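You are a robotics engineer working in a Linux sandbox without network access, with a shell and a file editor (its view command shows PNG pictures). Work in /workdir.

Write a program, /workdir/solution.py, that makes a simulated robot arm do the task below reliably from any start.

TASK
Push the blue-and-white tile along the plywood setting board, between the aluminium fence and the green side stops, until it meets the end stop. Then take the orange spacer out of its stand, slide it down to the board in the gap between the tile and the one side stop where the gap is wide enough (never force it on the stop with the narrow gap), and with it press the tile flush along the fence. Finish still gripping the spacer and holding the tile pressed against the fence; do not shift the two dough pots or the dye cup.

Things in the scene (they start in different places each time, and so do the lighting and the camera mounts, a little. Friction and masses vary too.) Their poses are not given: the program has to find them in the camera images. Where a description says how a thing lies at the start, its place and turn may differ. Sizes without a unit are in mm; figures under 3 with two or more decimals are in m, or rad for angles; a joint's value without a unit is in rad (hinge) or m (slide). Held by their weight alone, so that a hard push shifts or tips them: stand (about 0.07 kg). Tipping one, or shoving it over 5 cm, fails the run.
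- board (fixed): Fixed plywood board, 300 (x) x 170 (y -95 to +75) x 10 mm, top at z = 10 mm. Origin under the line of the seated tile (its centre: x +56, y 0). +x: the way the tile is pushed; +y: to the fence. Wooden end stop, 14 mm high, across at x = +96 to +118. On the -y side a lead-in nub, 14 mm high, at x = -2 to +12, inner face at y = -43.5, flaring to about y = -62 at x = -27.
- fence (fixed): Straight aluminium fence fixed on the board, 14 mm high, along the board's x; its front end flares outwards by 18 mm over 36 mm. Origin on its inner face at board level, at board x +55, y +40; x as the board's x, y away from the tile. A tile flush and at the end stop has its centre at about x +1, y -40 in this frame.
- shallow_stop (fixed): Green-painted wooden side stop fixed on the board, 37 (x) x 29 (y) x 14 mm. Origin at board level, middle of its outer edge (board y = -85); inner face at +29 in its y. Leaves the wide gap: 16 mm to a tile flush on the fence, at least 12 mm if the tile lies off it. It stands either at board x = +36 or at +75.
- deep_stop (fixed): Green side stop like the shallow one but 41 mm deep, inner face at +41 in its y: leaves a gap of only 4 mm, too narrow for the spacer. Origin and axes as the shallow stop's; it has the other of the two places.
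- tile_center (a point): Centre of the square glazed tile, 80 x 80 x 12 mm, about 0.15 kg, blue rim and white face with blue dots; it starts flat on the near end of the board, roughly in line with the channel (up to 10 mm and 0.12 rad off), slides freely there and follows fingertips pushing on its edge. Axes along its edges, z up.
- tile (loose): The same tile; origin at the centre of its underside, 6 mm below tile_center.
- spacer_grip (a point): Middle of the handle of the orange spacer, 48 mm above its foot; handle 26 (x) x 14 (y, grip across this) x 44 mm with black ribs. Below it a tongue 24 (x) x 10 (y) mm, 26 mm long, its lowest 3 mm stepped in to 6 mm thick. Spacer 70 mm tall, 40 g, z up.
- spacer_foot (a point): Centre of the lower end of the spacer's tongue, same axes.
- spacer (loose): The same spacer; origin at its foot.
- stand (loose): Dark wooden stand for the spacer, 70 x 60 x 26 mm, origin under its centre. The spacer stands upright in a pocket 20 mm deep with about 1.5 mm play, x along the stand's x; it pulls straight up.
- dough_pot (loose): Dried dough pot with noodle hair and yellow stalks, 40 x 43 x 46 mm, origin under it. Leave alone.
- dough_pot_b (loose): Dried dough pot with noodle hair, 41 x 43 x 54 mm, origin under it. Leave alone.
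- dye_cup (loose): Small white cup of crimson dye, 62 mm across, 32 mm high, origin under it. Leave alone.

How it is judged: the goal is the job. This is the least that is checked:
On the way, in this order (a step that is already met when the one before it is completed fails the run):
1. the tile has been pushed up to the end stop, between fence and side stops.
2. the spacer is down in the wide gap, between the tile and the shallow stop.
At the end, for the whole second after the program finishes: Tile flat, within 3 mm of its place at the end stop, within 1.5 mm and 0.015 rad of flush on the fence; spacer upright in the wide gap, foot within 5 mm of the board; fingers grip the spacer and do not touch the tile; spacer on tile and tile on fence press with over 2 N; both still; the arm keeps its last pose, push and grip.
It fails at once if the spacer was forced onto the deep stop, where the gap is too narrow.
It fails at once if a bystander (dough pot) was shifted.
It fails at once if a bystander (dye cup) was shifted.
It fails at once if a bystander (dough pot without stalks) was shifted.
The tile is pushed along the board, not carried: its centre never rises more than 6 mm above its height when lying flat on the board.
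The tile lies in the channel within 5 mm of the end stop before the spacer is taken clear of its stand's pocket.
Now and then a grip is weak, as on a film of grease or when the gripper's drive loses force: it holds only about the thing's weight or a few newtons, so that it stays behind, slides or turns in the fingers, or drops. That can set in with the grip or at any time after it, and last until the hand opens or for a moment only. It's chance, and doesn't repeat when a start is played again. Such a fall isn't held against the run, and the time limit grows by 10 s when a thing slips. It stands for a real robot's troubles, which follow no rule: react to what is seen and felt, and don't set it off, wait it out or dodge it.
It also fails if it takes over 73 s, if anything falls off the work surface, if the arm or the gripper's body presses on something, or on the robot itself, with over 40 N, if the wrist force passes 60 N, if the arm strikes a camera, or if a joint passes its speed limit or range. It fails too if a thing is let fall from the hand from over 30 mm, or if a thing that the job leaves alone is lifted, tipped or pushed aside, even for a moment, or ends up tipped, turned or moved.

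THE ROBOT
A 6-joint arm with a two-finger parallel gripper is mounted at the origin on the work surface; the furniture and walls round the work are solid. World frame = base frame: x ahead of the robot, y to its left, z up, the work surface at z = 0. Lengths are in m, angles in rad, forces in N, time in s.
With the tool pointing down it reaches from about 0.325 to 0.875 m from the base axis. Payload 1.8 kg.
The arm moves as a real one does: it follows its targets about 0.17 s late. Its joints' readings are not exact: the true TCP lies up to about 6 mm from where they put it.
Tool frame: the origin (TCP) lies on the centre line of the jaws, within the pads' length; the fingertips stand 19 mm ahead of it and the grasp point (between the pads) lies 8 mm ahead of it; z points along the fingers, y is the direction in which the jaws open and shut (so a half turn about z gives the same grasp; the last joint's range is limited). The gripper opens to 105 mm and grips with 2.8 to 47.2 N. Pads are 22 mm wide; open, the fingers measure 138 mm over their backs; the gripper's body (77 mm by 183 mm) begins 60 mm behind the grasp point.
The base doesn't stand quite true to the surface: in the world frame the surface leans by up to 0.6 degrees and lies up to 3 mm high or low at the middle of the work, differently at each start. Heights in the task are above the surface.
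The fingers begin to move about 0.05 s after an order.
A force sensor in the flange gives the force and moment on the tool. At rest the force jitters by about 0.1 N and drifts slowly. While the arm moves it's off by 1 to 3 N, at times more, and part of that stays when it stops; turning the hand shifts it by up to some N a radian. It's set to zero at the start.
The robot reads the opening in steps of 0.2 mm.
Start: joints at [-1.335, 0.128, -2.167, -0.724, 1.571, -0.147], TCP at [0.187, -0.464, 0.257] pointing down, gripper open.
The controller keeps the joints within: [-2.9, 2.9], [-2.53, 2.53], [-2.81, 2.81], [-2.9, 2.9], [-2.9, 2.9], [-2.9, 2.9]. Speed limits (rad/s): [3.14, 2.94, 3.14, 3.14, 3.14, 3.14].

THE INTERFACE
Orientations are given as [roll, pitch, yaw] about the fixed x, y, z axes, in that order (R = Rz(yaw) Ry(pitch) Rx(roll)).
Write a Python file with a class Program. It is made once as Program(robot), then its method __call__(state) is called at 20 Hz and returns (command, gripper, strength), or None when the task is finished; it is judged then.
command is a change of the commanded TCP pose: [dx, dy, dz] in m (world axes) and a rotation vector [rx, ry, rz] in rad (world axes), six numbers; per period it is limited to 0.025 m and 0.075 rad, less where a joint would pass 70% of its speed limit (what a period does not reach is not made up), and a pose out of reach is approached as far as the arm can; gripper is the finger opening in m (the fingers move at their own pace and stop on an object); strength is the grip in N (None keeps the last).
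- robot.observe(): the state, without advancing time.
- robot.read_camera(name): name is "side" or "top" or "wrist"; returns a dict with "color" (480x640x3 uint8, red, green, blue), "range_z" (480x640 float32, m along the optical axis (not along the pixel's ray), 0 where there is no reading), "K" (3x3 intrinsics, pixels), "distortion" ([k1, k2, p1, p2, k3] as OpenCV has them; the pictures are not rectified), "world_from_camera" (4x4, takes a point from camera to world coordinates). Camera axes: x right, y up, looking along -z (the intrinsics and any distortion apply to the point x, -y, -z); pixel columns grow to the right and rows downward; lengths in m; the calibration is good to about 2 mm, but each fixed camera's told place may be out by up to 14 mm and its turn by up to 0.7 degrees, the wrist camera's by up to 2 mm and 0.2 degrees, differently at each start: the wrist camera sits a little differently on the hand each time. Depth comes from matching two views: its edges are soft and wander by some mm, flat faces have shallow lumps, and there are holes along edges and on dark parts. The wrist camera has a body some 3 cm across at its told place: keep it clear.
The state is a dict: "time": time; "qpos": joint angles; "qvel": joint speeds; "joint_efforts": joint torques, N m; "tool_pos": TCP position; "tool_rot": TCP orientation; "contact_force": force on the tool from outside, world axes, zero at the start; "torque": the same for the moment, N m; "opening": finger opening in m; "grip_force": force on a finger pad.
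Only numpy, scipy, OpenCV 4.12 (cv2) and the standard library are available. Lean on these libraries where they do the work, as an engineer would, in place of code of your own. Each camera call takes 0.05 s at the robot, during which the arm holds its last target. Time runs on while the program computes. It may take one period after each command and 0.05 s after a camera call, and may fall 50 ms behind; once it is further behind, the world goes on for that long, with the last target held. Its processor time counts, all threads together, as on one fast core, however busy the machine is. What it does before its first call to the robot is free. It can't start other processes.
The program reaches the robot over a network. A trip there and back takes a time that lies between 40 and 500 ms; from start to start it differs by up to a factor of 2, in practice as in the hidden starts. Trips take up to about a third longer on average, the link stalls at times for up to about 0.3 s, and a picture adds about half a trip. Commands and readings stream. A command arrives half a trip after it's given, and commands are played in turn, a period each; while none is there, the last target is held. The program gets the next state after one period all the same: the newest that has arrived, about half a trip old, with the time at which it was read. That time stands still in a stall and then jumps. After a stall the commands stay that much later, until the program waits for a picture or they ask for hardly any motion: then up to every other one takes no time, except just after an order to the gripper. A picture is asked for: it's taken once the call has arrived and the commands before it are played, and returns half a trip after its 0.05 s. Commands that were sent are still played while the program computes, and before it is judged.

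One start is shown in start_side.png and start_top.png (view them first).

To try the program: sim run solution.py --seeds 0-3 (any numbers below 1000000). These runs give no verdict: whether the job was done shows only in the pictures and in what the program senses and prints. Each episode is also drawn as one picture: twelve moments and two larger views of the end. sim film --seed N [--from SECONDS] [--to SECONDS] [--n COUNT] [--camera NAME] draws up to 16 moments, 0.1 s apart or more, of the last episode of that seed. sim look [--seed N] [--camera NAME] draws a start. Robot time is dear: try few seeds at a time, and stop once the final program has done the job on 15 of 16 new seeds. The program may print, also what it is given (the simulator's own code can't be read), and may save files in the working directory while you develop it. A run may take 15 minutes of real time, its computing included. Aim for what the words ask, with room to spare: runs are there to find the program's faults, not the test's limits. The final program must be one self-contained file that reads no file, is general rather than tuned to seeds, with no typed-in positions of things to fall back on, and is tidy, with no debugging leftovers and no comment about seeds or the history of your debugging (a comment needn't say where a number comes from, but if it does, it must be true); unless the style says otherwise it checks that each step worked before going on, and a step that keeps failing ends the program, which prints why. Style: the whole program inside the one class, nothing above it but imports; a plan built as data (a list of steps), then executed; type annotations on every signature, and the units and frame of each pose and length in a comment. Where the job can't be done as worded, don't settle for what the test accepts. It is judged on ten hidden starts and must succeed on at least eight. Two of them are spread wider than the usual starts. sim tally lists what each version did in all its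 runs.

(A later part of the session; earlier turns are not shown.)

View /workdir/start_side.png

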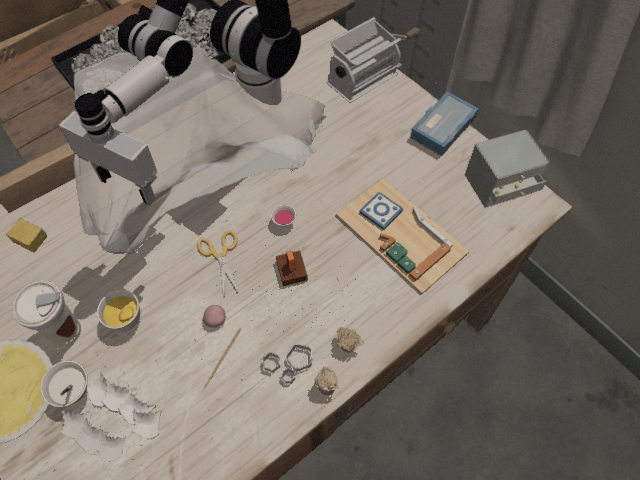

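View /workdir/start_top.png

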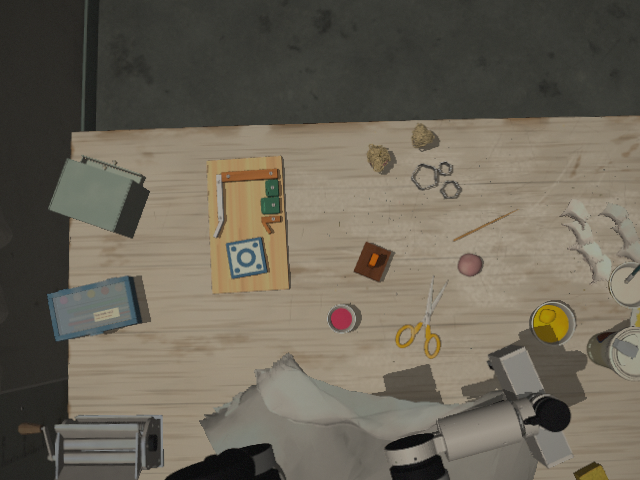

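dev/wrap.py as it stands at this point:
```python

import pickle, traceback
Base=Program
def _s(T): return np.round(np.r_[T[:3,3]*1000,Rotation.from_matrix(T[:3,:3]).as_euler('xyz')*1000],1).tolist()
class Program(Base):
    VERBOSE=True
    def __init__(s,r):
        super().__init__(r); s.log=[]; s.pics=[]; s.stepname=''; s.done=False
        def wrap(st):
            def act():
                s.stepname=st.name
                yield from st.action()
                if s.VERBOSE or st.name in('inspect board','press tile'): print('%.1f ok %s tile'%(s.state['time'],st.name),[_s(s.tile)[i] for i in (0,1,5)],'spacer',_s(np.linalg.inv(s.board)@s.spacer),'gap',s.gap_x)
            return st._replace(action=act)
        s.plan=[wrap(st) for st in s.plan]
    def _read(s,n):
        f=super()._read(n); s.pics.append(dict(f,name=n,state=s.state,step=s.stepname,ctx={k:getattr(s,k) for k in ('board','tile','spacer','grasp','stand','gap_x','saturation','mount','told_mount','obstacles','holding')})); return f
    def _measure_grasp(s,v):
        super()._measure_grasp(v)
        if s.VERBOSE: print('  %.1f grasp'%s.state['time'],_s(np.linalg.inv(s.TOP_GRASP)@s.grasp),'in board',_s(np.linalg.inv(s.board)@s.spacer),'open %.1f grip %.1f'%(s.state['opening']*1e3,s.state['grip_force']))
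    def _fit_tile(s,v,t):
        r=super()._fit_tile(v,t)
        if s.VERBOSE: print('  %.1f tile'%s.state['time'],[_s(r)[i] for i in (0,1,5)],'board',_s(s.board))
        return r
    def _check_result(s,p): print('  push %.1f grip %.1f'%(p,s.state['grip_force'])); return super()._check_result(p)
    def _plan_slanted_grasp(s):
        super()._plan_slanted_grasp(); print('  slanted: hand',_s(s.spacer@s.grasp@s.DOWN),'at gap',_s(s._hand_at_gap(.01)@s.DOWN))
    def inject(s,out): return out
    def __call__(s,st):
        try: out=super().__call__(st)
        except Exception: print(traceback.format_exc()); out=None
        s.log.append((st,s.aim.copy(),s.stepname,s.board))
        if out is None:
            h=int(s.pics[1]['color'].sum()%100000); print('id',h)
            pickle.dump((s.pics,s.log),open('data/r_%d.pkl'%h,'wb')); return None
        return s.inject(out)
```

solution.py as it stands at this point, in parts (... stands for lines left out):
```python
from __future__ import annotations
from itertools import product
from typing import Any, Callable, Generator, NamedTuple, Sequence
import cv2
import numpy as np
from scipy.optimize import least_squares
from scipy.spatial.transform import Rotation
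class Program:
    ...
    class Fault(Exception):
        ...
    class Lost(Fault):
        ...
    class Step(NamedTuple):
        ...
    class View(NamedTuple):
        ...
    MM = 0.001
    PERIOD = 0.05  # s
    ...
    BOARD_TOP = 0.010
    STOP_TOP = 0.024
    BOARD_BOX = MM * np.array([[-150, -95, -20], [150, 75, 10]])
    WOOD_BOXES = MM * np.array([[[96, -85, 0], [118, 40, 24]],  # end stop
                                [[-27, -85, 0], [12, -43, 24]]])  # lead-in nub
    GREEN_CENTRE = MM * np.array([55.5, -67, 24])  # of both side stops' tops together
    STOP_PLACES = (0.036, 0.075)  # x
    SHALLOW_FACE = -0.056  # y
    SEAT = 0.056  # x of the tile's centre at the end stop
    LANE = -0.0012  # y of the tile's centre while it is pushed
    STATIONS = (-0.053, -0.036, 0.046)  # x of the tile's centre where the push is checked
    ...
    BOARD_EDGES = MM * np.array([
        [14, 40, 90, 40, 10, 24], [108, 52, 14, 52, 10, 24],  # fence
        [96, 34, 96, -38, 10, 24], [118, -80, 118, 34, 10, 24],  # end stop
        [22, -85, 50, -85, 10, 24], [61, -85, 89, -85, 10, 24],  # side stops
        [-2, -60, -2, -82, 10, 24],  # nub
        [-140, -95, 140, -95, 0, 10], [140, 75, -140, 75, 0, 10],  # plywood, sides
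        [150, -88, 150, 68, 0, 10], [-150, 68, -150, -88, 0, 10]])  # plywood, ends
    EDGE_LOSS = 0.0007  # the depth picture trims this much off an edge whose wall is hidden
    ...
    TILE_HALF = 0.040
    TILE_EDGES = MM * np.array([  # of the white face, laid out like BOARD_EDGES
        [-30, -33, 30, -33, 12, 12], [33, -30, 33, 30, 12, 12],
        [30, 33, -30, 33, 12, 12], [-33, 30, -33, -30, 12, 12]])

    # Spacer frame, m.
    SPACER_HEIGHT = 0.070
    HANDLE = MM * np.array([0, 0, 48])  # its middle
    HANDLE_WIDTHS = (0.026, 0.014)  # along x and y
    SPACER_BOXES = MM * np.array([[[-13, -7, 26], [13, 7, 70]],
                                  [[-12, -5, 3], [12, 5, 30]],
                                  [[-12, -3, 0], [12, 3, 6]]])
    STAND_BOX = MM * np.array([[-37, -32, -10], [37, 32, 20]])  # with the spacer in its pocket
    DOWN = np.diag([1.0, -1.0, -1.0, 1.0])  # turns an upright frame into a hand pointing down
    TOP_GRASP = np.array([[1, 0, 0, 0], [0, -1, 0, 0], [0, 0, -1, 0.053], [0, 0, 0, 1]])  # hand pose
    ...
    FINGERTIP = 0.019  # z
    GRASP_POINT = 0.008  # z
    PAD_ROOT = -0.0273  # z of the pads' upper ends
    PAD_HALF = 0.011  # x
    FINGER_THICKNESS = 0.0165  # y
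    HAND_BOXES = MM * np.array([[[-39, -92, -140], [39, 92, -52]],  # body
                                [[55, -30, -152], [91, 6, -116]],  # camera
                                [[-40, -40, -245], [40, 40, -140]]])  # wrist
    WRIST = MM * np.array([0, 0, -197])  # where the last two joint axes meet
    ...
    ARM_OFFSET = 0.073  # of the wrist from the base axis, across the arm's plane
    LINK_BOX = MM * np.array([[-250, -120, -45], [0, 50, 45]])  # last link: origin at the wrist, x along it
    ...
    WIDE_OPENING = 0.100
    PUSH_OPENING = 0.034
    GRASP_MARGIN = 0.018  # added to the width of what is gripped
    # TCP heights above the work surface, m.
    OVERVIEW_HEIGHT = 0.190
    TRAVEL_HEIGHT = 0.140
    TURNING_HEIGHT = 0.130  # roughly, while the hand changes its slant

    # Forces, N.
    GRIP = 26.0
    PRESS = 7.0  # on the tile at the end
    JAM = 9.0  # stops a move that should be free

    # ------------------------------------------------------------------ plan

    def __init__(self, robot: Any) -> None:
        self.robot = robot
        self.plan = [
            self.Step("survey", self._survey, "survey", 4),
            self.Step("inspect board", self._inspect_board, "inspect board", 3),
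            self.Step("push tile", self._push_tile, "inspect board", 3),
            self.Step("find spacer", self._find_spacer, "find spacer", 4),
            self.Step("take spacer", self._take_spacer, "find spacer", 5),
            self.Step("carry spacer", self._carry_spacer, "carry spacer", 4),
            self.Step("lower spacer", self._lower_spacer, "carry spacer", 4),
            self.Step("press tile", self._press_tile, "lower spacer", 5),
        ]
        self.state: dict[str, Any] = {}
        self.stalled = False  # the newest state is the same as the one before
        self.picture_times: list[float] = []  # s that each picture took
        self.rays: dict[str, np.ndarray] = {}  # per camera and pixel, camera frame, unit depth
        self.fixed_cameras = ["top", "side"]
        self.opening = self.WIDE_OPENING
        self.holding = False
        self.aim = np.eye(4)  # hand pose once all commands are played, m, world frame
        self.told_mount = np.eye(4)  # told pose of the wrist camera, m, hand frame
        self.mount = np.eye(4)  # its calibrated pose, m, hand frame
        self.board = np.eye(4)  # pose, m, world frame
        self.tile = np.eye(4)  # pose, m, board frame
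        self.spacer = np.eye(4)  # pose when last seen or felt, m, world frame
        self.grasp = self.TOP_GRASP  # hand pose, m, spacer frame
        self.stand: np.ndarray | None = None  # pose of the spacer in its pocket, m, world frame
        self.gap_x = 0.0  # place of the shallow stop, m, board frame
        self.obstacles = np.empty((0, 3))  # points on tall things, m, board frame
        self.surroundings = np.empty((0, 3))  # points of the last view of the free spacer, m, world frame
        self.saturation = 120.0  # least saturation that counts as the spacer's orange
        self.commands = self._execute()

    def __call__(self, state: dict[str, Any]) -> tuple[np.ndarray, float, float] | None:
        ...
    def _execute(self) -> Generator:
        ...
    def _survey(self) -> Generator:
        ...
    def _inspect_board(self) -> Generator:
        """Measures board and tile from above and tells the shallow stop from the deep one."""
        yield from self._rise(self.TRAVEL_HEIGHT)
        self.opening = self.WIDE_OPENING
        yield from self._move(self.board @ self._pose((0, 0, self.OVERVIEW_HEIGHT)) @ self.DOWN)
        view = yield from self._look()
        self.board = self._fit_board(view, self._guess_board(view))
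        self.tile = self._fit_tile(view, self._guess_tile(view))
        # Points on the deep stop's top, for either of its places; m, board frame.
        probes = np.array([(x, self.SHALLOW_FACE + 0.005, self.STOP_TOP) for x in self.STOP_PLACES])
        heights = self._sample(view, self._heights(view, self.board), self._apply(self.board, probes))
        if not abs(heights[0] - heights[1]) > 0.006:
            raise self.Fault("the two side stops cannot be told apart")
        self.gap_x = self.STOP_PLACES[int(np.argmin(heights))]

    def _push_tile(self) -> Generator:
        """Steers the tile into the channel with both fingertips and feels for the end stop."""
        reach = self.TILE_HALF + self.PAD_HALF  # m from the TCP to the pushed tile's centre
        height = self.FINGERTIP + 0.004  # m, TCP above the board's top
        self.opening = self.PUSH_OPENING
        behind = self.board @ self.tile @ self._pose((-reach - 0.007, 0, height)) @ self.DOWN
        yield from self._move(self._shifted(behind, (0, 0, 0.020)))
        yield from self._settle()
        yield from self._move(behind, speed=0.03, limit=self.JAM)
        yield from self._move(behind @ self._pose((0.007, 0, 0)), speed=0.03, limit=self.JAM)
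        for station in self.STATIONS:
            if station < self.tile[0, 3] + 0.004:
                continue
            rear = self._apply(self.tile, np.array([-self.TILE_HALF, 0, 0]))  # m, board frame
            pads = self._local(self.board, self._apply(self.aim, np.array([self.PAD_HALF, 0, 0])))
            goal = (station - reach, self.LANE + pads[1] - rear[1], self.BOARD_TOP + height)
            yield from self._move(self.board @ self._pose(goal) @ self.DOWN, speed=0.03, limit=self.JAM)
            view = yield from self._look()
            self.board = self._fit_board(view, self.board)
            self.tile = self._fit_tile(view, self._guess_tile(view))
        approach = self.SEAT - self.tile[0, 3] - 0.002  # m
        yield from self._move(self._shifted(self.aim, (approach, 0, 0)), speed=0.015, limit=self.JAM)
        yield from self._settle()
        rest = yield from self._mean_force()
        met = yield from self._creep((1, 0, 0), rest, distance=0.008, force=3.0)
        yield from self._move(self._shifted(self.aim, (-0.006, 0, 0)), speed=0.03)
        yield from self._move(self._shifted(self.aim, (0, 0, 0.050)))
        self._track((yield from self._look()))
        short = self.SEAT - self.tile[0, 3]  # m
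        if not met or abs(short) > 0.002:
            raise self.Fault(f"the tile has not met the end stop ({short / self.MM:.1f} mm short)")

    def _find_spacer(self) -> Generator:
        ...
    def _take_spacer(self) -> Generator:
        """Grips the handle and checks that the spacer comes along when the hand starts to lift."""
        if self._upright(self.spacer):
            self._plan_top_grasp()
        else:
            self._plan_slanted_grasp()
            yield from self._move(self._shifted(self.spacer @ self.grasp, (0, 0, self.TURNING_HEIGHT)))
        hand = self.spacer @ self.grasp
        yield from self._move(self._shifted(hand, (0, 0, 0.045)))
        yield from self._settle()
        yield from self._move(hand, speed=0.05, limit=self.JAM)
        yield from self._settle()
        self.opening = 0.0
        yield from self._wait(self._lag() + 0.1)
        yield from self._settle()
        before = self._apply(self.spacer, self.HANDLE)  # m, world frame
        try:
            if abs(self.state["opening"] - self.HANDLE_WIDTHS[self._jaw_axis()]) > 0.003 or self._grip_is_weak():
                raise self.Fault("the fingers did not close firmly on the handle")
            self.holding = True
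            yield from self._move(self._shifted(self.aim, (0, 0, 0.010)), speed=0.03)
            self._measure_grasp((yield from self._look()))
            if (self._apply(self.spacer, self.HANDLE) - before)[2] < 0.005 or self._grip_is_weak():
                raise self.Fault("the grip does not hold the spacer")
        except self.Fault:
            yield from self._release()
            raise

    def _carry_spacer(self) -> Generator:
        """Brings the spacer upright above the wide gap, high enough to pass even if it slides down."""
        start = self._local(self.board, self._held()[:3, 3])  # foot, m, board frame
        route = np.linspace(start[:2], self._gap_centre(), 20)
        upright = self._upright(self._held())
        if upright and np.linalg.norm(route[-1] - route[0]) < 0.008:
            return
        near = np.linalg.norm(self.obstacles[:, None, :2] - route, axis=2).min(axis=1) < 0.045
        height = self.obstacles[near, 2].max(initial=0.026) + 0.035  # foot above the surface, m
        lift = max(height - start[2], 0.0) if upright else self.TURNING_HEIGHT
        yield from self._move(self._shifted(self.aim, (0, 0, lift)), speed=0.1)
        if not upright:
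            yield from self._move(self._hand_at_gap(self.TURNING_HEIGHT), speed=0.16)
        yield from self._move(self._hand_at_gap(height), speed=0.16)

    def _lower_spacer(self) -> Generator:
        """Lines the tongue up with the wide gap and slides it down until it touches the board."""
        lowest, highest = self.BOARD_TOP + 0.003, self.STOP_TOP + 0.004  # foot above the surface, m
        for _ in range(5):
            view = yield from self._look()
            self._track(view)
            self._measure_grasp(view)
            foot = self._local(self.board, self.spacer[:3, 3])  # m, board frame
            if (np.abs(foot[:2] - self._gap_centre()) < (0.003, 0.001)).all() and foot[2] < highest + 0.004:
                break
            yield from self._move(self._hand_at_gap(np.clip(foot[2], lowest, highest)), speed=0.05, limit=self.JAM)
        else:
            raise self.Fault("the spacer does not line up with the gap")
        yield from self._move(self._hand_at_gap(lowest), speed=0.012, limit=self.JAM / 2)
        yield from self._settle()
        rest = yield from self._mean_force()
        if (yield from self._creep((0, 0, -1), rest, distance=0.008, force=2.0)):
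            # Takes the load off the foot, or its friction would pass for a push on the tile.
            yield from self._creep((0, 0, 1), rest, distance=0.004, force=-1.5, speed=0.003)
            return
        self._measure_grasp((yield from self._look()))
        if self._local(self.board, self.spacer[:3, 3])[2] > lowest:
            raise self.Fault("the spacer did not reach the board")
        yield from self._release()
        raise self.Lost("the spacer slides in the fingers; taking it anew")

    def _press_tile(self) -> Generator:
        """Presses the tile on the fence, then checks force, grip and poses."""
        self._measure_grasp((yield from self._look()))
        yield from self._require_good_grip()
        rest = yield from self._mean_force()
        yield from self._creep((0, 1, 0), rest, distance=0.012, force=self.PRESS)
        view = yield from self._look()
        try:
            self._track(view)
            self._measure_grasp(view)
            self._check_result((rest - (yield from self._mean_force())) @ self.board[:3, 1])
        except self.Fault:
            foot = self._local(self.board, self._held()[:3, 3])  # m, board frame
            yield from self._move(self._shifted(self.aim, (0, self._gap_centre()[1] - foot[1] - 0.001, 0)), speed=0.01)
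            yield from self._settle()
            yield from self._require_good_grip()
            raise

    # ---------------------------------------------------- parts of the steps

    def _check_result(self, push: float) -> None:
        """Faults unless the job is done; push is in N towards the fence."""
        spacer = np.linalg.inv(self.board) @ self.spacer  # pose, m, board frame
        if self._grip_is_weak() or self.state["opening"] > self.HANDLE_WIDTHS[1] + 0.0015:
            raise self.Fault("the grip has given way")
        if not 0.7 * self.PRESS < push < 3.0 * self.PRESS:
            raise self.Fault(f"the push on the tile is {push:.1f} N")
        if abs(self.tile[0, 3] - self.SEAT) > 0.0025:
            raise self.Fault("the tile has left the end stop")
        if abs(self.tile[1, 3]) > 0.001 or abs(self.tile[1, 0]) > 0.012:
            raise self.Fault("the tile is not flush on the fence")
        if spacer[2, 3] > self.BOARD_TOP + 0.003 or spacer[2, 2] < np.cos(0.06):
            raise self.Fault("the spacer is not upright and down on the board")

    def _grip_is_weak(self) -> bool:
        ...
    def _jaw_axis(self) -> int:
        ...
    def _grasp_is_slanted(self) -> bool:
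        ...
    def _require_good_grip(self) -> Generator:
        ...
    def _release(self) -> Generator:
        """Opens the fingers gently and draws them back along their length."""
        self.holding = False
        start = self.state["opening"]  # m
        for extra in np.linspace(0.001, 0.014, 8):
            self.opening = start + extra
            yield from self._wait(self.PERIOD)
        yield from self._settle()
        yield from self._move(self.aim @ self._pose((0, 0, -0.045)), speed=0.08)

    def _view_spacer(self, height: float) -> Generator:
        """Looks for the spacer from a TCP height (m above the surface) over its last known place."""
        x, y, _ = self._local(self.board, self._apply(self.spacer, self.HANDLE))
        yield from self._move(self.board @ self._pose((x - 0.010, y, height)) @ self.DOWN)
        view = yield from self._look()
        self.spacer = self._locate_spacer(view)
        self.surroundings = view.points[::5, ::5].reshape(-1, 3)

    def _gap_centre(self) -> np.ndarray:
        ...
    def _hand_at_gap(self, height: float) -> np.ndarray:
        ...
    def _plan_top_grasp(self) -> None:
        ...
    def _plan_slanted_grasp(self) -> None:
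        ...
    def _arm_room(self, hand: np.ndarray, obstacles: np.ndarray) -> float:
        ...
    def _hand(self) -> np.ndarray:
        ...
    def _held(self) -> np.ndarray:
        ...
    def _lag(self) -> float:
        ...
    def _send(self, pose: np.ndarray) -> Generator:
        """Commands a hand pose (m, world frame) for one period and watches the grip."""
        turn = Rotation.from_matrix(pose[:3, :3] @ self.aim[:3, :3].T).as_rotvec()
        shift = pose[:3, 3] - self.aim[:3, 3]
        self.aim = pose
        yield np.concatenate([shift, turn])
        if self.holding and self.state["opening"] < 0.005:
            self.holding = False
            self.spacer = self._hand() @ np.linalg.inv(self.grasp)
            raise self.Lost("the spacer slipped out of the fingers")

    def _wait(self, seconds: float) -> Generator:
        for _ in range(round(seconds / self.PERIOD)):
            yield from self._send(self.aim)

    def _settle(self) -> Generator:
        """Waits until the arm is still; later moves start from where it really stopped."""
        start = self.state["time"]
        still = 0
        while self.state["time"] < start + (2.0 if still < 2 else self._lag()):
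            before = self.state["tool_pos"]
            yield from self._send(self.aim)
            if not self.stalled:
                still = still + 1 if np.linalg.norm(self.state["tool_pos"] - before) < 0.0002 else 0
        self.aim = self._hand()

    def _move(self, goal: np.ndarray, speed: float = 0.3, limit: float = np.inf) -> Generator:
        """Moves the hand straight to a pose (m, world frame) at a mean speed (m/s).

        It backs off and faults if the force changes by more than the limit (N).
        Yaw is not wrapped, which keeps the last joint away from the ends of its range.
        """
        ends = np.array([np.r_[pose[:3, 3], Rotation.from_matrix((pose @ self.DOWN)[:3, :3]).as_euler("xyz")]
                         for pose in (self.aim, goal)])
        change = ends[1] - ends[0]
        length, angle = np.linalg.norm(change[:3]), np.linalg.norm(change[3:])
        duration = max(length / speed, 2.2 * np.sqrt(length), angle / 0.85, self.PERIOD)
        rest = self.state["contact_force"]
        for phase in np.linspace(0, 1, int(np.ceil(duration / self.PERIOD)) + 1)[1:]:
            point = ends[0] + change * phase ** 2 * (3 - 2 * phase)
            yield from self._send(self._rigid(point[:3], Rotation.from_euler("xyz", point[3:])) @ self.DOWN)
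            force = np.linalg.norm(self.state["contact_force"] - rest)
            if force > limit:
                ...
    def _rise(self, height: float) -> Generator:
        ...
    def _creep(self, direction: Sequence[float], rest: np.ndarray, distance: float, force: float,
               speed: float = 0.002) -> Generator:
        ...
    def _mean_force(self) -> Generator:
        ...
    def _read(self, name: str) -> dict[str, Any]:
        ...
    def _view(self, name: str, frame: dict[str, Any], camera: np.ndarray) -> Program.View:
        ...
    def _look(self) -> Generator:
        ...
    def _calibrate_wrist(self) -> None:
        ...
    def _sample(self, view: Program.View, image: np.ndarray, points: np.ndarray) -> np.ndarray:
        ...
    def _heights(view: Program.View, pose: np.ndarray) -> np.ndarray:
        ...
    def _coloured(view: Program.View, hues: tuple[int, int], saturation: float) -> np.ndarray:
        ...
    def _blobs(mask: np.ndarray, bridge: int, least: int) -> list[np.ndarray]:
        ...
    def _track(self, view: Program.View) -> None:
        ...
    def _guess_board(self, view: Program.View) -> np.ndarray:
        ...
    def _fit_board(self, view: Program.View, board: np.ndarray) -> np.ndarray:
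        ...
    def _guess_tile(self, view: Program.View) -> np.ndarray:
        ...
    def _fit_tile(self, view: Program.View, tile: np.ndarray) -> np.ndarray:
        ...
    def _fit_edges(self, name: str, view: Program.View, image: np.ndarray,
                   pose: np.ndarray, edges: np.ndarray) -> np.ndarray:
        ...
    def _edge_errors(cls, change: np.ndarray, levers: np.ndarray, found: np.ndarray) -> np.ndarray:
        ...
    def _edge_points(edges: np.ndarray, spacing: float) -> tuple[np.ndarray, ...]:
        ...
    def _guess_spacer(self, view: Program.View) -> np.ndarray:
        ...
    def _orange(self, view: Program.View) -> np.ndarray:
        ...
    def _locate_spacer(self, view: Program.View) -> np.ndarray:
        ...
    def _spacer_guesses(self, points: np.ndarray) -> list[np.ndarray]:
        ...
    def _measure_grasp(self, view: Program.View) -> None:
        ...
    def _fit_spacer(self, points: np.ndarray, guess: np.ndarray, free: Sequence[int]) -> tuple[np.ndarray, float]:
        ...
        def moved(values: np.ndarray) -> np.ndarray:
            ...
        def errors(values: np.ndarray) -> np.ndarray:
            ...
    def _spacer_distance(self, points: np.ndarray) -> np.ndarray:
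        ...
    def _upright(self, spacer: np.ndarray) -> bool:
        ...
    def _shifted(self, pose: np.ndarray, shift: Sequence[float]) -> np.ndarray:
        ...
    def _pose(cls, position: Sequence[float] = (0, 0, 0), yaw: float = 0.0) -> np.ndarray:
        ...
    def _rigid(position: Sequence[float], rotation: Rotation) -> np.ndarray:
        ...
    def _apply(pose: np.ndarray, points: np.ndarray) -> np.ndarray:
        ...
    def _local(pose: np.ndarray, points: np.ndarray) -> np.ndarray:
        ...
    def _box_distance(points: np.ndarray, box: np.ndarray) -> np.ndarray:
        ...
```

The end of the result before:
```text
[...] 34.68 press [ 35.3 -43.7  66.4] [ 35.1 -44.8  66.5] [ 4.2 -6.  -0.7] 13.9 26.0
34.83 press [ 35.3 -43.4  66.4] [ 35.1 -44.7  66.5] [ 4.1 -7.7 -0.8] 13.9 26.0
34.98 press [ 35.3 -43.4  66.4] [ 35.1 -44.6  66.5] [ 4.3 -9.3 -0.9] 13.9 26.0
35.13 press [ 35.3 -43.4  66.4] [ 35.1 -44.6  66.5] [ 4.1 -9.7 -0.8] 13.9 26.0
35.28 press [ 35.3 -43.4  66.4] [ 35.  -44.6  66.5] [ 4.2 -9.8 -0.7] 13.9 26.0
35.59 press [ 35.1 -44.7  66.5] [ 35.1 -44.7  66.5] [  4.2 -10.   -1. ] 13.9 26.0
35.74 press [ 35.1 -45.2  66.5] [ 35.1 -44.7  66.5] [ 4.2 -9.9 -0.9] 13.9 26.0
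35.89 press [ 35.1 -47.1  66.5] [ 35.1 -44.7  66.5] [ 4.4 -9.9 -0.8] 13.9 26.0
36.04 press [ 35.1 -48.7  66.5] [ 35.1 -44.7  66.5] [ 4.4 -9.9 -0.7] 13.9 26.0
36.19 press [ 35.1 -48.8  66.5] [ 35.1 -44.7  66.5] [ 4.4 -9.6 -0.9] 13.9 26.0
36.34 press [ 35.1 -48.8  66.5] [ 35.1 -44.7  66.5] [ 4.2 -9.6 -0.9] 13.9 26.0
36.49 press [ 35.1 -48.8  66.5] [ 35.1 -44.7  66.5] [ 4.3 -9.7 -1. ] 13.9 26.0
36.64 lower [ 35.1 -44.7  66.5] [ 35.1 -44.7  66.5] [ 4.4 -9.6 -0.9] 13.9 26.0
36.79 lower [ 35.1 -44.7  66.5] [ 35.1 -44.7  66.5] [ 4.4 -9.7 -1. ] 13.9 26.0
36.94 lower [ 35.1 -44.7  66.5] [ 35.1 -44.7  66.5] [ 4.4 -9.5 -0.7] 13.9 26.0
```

```bash
cd /workdir; cat > dev/ed.py <<'E'
s=open('solution.py').read()
def rep(a,b):
    global s
    assert s.count(a)==1,(s.count(a),a)
    s=s.replace(a,b)
def sect(a,b,new):
    global s
    i=s.index(a);j=s.index(b,i);s=s[:i]+new+s[j:]
def save(): open('solution.py','w').write(s)
E
python3 - <<'E'
exec(open('dev/ed.py').read())
rep("""        self.told_mount = np.eye(4)""","""        self.last_motion = 0.0  # time of the newest state when the aim last changed, s
        self.trims = 0  # how many resting poses the aim has been compared with
        self.free_force = np.zeros(3)  # reading just before the spacer touches the board, N, world axes
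        self.told_mount = np.eye(4)""")
rep("""        self.aim = pose
        yield""","""        if pose is not self.aim:
            self.aim, self.last_motion = pose, self.state["time"]
        yield""")
sect("    def _settle","    def _move",'''    def _settle(self) -> Generator:
        """Waits until the commands are played and the arm is still, for 2 s at most."""
        still = 0
        while self.state["time"] < self.last_motion + (2.0 if still < 2 else self._lag()):
            before = self.state["tool_pos"]
            yield from self._send(self.aim)
            if not self.stalled:
                still = still + 1 if np.linalg.norm(self.state["tool_pos"] - before) < 0.0002 else 0

    def _travel(self, goal: np.ndarray, speed: float = 0.3) -> Generator:
        """Moves through free space to a hand pose (m, world frame), rests, and trims the aim.

        The commanded pose cannot be read, and sticking joints stop a little off it, so it is
        averaged over the resting poses. A large miss means that commands were cut short.
        """
        yield from self._move(goal, speed)
        yield from self._settle()
        miss = np.linalg.inv(self.aim) @ self._hand()  # m, hand frame
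        shift, turn = miss[:3, 3], Rotation.from_matrix(miss[:3, :3]).as_rotvec()
        self.trims = 1 if np.linalg.norm(shift) > 0.004 or np.linalg.norm(turn) > 0.02 else self.trims + 1
        self.aim = self.aim @ self._rigid(shift / self.trims, Rotation.from_rotvec(turn / self.trims))

''')
rep("yield from self._move(self.board @ self._pose((0, 0, self.OVERVIEW","yield from self._travel(self.board @ self._pose((0, 0, self.OVERVIEW")
rep("""        yield from self._move(self._shifted(behind, (0, 0, 0.020)))
        yield from self._settle()
""","""        yield from self._travel(self._shifted(behind, (0, 0, 0.020)))
""")
rep("self._apply(self.aim, np.array([self.PAD_HALF, 0, 0]))","self._apply(self._hand(), np.array([self.PAD_HALF, 0, 0]))")
rep("self._shifted(self.aim, (approach, 0, 0))","self._shifted(self.aim, (approach, 0, 0))")
rep("approach = self.SEAT - self.tile[0, 3] - 0.002  # m","approach = self.SEAT - 0.0025 - reach - self._local(self.board, self.aim[:3, 3])[0]  # m")
rep("""        yield from self._move(self._shifted(self.aim, (-0.006, 0, 0)), speed=0.03)
""","""        yield from self._move(self._shifted(self.aim, (-0.010, 0, 0)), speed=0.03)
""")
rep("yield from self._move(self._shifted(self.spacer @ self.grasp, (0, 0, self.TURNING","yield from self._travel(self._shifted(self.spacer @ self.grasp, (0, 0, self.TURNING")
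rep("""        yield from self._move(self._shifted(hand, (0, 0, 0.045)))
        yield from self._settle()
""","""        yield from self._travel(self._shifted(hand, (0, 0, 0.045)))
""")
rep("""        yield from self._wait(self._lag() + 0.1)
        yield from self._settle()
""","""        yield from self._await_fingers()
""")
rep("""            yield from self._move(self._hand_at_gap(self.TURNING_HEIGHT), speed=0.16)
        yield from self._move(self._hand_at_gap(height), speed=0.16)""","""            yield from self._travel(self._hand_at_gap(self.TURNING_HEIGHT), speed=0.16)
        yield from self._travel(self._hand_at_gap(height), speed=0.16)""")
rep("yield from self._move(self.board @ self._pose((x - 0.010","yield from self._travel(self.board @ self._pose((x - 0.010")
sect("    def _lower_spacer","    # ---------------------------------------------------- parts",'''    def _lower_spacer(self) -> Generator:
        """Centres the tongue's thin end in the wide gap and slides it down until it touches the board."""
        lowest, highest = self.BOARD_TOP + 0.0025, self.STOP_TOP  # foot above the surface, m
        for _ in range(5):
            view = yield from self._look()
            self._track(view)
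            self._measure_grasp(view)
            foot = self._local(self.board, self.spacer[:3, 3])  # m, board frame
            centre = self._gap_centre()
            play = max(centre[1] - self.SHALLOW_FACE - self.TONGUE_HALF - 0.0008, 0.0006)  # m
            if (np.abs(foot[:2] - centre) < (0.004, play)).all() and foot[2] < highest + 0.003:
                break
            yield from self._move(self._hand_at_gap(np.clip(foot[2], lowest, highest)), speed=0.04, limit=self.JAM)
        else:
            raise self.Fault("the spacer does not line up with the gap")
        self.free_force = yield from self._mean_force()
        height = self._local(self.board, self._held()[:3, 3])[2]  # foot above the surface, m
        touched = ((yield from self._creep((0, 0, -1), self.free_force, height - lowest, force=3.0, speed=0.005))
                   or (yield from self._creep((0, 0, -1), self.free_force, distance=0.007, force=2.0)))
        overrun = self._hand()[2, 3] - self.aim[2, 3]  # m
        yield from self._send(self._shifted(self.aim, (0, 0, overrun + 0.0003)))
        self._measure_grasp((yield from self._look()))
        if self._local(self.board, self.spacer[:3, 3])[2] > lowest:
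            yield from self._move(self._shifted(self.aim, (0, 0, 0.008)), speed=0.03)
            raise self.Fault("the spacer did not reach the board")
        if not touched:
            yield from self._release()
            raise self.Lost("the spacer slides in the fingers; taking it anew")
        yield from self._require_good_grip()

    def _press_tile(self) -> Generator:
        """Presses the tile on the fence, then checks force, grip and poses."""
        yield from self._creep((0, 1, 0), self.free_force, distance=0.012, force=self.PRESS)
        yield from self._wait(1.0)
        view = yield from self._look()
        try:
            self._track(view)
            self._measure_grasp(view)
            self._check_result((self.free_force - (yield from self._mean_force())) @ self.board[:3, :3])
        except self.Lost:
            raise
        except self.Fault:
            foot = self._local(self.board, self._held()[:3, 3])  # m, board frame
            yield from self._move(self._shifted(self.aim, (0, self._gap_centre()[1] - foot[1], 0)), speed=0.01)
            yield from self._wait(2 * self._lag())
            yield from self._require_good_grip()
            raise

''')
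rep('''    def _check_result(self, push: float) -> None:
        """Faults unless the job is done; push is in N towards the fence."""
''','''    def _check_result(self, force: np.ndarray) -> None:
        """Faults unless the job is done; force is what the spacer exerts, N, board axes."""
        push = force[1] - 0.5 * max(-force[2], 0.0)  # N, less an allowance for the foot's friction
''')
rep("0.7 * self.PRESS < push","0.5 * self.PRESS < push")
rep("PRESS = 7.0","PRESS = 8.0")
rep("    HANDLE = MM","    TONGUE_HALF = 0.005  # y\n    HANDLE = MM")
rep("""            yield from self._wait(self.PERIOD)
        yield from self._settle()
""","""            yield from self._wait(self.PERIOD)
        yield from self._await_fingers()
""")
rep("    def _settle(",'''    def _await_fingers(self) -> Generator:
        """Waits until the last order to the gripper is played and the fingers have stopped."""
        start = self.state["time"]
        stopped = False
        while self.state["time"] < start + (self._lag() + 0.1 if stopped else 2.0):
            before = self.state["opening"]
            yield from self._send(self.aim)
            arrived = abs(self.state["opening"] - self.opening) < 0.002 or self.state["grip_force"] > 0.1
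            stopped = arrived and not self.stalled and abs(self.state["opening"] - before) < 0.0003

    def _settle(''')
save()
w=open('dev/wrap.py').read()
w=w.replace("print('  push %.1f grip %.1f'%(p,s.state['grip_force']))","print('  push',p.round(1),'grip %.1f'%s.state['grip_force'])")
w=w.replace("""        if out is None:
""","""        if out is None and len(s.tail)<s.HOLD:
            s.tail.append(np.r_[st['tool_pos']*1e3,(s.free_force-st['contact_force'])@s.board[:3,:3],st['grip_force']]); return np.zeros(6),s.opening,s.GRIP
        if out is None:
            if s.tail: t=np.array(s.tail); print('hold: motion',np.ptp(t[:,:3],axis=0).round(2),'force',t[:,3:].min(0).round(1),t[:,3:].max(0).round(1))
            for f in s.pics: f['range_z']=f['range_z'].astype(np.float32)
""").replace("s.done=False","s.tail=[]").replace("    VERBOSE=True","    VERBOSE=True\n    HOLD=30").replace("pickle.dump((s.pics,s.log)","pickle.dump((s.pics[:3]+s.pics[3:][-19:],s.log)")
open('dev/wrap.py','w').write(w)
E
cat > dev/mk.sh <<'E'
cat solution.py dev/wrap.py > dev/logged.py; sed 's/VERBOSE=True/VERBOSE=False/' dev/logged.py > dev/quiet.py
[ -f dev/inj.py ] && cat dev/logged.py dev/inj.py > dev/drop.py; true
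E
sh dev/mk.sh; sim run dev/logged.py --seeds 3; sim run dev/logged.py --seeds 6;  sim run dev/quiet.py --seeds 8
```

```text
seed 3: ran (38.28 s, 0.05 s of it while the program computed)
  peaks (forces smoothed over 0.04 s; joint_speed as a share of its limit): {'wrist_N': 10.62, 'joint_speed': 0.4}
  printed:
    0.3 ok survey tile [0.0, 0.0, 0.0] spacer [-89.8, -213.7, 6.0, -0.0, 0.0, 0.0] gap 0.0
      3.0 tile [-78.7, 3.7, -120.0] board [548.2, -96.4, -3.8, 7.5, -4.8, 44.8]
    3.0 ok inspect board tile [-78.7, 3.7, -120.0] spacer [-89.0, -228.7, 16.0, -13.3, -0.7, 6.2] gap 0.075
      7.2 tile [-52.5, 2.0, 1.1] board [548.0, -96.9, -3.6, 7.8, -5.3, 43.7]
      8.3 tile [-35.5, -0.8, -0.3] board [547.9, -96.8, -3.6, 7.7, -5.1, 44.7]
      11.6 tile [46.6, -1.0, -2.0] board [547.7, -97.0, -3.8, 7.0, -5.3, 47.4]
      15.8 tile [55.7, -0.9, -0.5] board [548.0, -96.8, -3.8, 7.4, -4.9, 46.3]
    15.8 ok push tile tile [55.7, -0.9, -0.5] spacer [-89.2, -228.1, 16.0, -13.3, -0.6, 4.6] gap 0.075
    18.3 ok find spacer tile [55.7, -0.9, -0.5] spacer [-90.0, -212.7, 6.4, 25.9, -2.6, 290.9] gap 0.075
      22.3 grasp [-0.6, 0.0, 0.5, 0.0, -6.4, -0.0] in board [-88.3, -214.9, 17.1, -1.7, -6.8, 290.8] open 13.9 grip 25.8
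    22.3 ok take spacer tile [55.7, -0.9, -0.5] spacer [-88.3, -214.9, 17.1, -1.7, -6.8, 290.8] gap 0.075
    24.7 ok carry spacer tile [55.7, -0.9, -0.5] spacer [-88.3, -214.9, 17.1, -1.7, -6.8, 290.8] gap 0.075
      24.9 tile [55.7, -0.5, 0.4] board [548.0, -97.0, -3.8, 7.7, -4.6, 44.7]
      24.9 grasp [-0.6, 0.0, 0.5, -0.0, -5.9, -0.0] in board [74.7, -48.3, 61.1, 0.1, 0.2, 0.7] open 13.9 grip 25.8
      26.6 tile [55.6, -0.4, 2.0] board [548.1, -97.1, -3.8, 7.7, -4.6, 44.1]
      26.6 grasp [-0.6, 0.0, 0.5, -0.0, -5.5, -0.0] in board [75.1, -47.8, 24.1, -0.3, 0.4, 0.9] open 13.9 grip 25.8
      30.9 grasp [-0.5, 0.0, 0.5, -0.0, -3.9, -0.0] in board [74.8, -47.8, 9.7, -0.2, 2.4, 0.9] open 13.9 grip 25.8
    30.9 ok lower spacer tile [55.6, -0.4, 2.0] spacer [74.8, -47.8, 9.7, -0.2, 2.4, 0.9] gap 0.075
      35.2 tile [55.6, 0.2, 1.8] board [548.0, -97.2, -3.8, 7.7, -4.5, 44.9]
      35.2 grasp [-0.5, 0.0, 0.5, -0.0, -5.6, -0.0] in board [75.2, -44.3, 9.7, -2.2, -1.3, -2.9] open 14.1 grip 25.9
      push [ 0.2  9.5 -5.4] grip 25.9
    35.4 ok press tile tile [55.6, 0.2, 1.8] spacer [75.2, -44.3, 9.7, -2.2, -1.3, -2.9] gap 0.075
    Done: the spacer holds the tile against the fence.
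    hold: motion [0.03 0.04 0.05] force [-0.4  9.2 -6.  25.9] [ 0.7 10.  -5.2 25.9]
    id 80001
seed 3 drawn, picture: /workdir/pics/film_13_3.png
1 run
seed 6: ran (45.75 s, 0.11 s of it while the program computed)
  peaks (forces smoothed over 0.04 s; joint_speed as a share of its limit): {'wrist_N': 11.23, 'joint_speed': 0.41}
  printed:
    0.3 ok survey tile [0.0, 0.0, 0.0] spacer [-52.0, -316.9, 6.0, -0.0, 0.0, 0.0] gap 0.0
      3.5 tile [-86.7, 6.9, 29.7] board [551.1, 14.3, 0.1, 4.4, 13.4, -57.1]
    3.5 ok inspect board tile [-86.7, 6.9, 29.7] spacer [-50.9, -323.1, 16.6, -9.8, -8.4, 7.7] gap 0.075
      7.8 tile [-52.7, 0.1, 3.4] board [551.0, 14.0, 0.5, 4.5, 13.4, -57.9]
      8.9 tile [-35.5, -1.0, 0.6] board [550.9, 14.0, 0.5, 4.5, 13.2, -57.6]
      12.1 tile [46.3, -0.6, 0.4] board [550.9, 13.8, 0.4, 3.9, 12.9, -56.2]
      16.4 tile [56.0, -0.8, 0.4] board [550.8, 13.9, 0.3, 4.4, 13.4, -56.9]
    16.4 ok push tile tile [56.0, -0.8, 0.4] spacer [-50.8, -322.7, 16.4, -9.8, -8.4, 7.5] gap 0.075
    19.1 ok find spacer tile [56.0, -0.8, 0.4] spacer [-51.1, -311.3, 6.5, 48.8, 14.1, 360.5] gap 0.075
    23.7 s, take spacer: the fingers did not close firmly on the handle
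    25.6 ok find spacer tile [56.0, -0.8, 0.4] spacer [-49.7, -313.6, 6.5, -5.0, 7.8, 356.9] gap 0.075
      29.6 grasp [0.6, 0.0, 0.0, 0.0, 3.0, 0.0] in board [-50.3, -313.2, 15.9, 0.1, 3.9, 357.2] open 13.9 grip 25.9
    29.6 ok take spacer tile [56.0, -0.8, 0.4] spacer [-50.3, -313.2, 15.9, 0.1, 3.9, 357.2] gap 0.075
    32.5 ok carry spacer tile [56.0, -0.8, 0.4] spacer [-50.3, -313.2, 15.9, 0.1, 3.9, 357.2] gap 0.075
      32.7 tile [55.6, -0.5, 2.7] board [551.0, 14.0, 0.3, 4.9, 13.4, -60.5]
      32.7 grasp [0.6, 0.0, -0.0, 0.0, 3.1, 0.0] in board [74.8, -48.5, 60.9, -0.7, 0.3, 3.4] open 13.9 grip 25.9
      34.1 tile [55.5, -0.3, 2.4] board [551.1, 13.7, 0.4, 4.8, 13.5, -59.2]
      34.1 grasp [0.6, -0.0, -0.0, 0.0, 3.7, 0.0] in board [75.0, -48.0, 24.0, 0.0, 0.5, -1.3] open 13.9 grip 25.9
      38.6 grasp [0.7, -0.0, 0.1, -0.0, 1.1, 0.0] in board [75.0, -47.6, 10.0, -0.1, -2.7, -1.0] open 13.9 grip 25.9
    38.6 ok lower spacer tile [55.5, -0.3, 2.4] spacer [75.0, -47.6, 10.0, -0.1, -2.7, -1.0] gap 0.075
      42.7 tile [55.6, 0.3, 0.2] board [551.0, 13.6, 0.4, 4.8, 13.6, -58.4]
      42.7 grasp [0.7, -0.0, -0.0, -0.0, 1.6, 0.0] in board [74.9, -44.5, 9.8, -1.2, -1.8, -3.9] open 13.9 grip 26.0
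      push [ 0.3  9.5 -6. ] grip 26.0
    42.9 ok press tile tile [55.6, 0.3, 0.2] spacer [74.9, -44.5, 9.8, -1.2, -1.8, -3.9] gap 0.075
    Done: the spacer holds the tile against the fence.
    hold: motion [0.03 0.04 0.04] force [ 0.1  9.  -6.3 26. ] [ 0.8  9.7 -5.7 26. ]
    id 91560
seed 6 drawn, picture: /workdir/pics/film_14_6.png
1 run
seed 8: ran (47.9 s)
  peaks (forces smoothed over 0.04 s; joint_speed as a share of its limit): {'wrist_N': 10.57, 'joint_speed': 0.4}
  printed:
    3.4 ok inspect board tile [-79.9, 1.6, 97.6] spacer [-147.8, -343.7, 11.0, -1.2, -3.1, -14.0] gap 0.075
    24.9 s, take spacer: the grip does not hold the spacer
      push [ 1.3  9.7 -4.7] grip 26.0
    45.0 ok press tile tile [55.6, 0.1, 4.3] spacer [75.5, -44.8, 9.8, -2.0, -2.2, -1.4] gap 0.075
    Done: the spacer holds the tile against the fence.
    hold: motion [0.04 0.03 0.05] force [ 1.   9.4 -4.9 26. ] [ 1.6 10.  -4.3 26. ]
    id 28971
seed 8 drawn, picture: /workdir/pics/film_15_8.png
1 run
```

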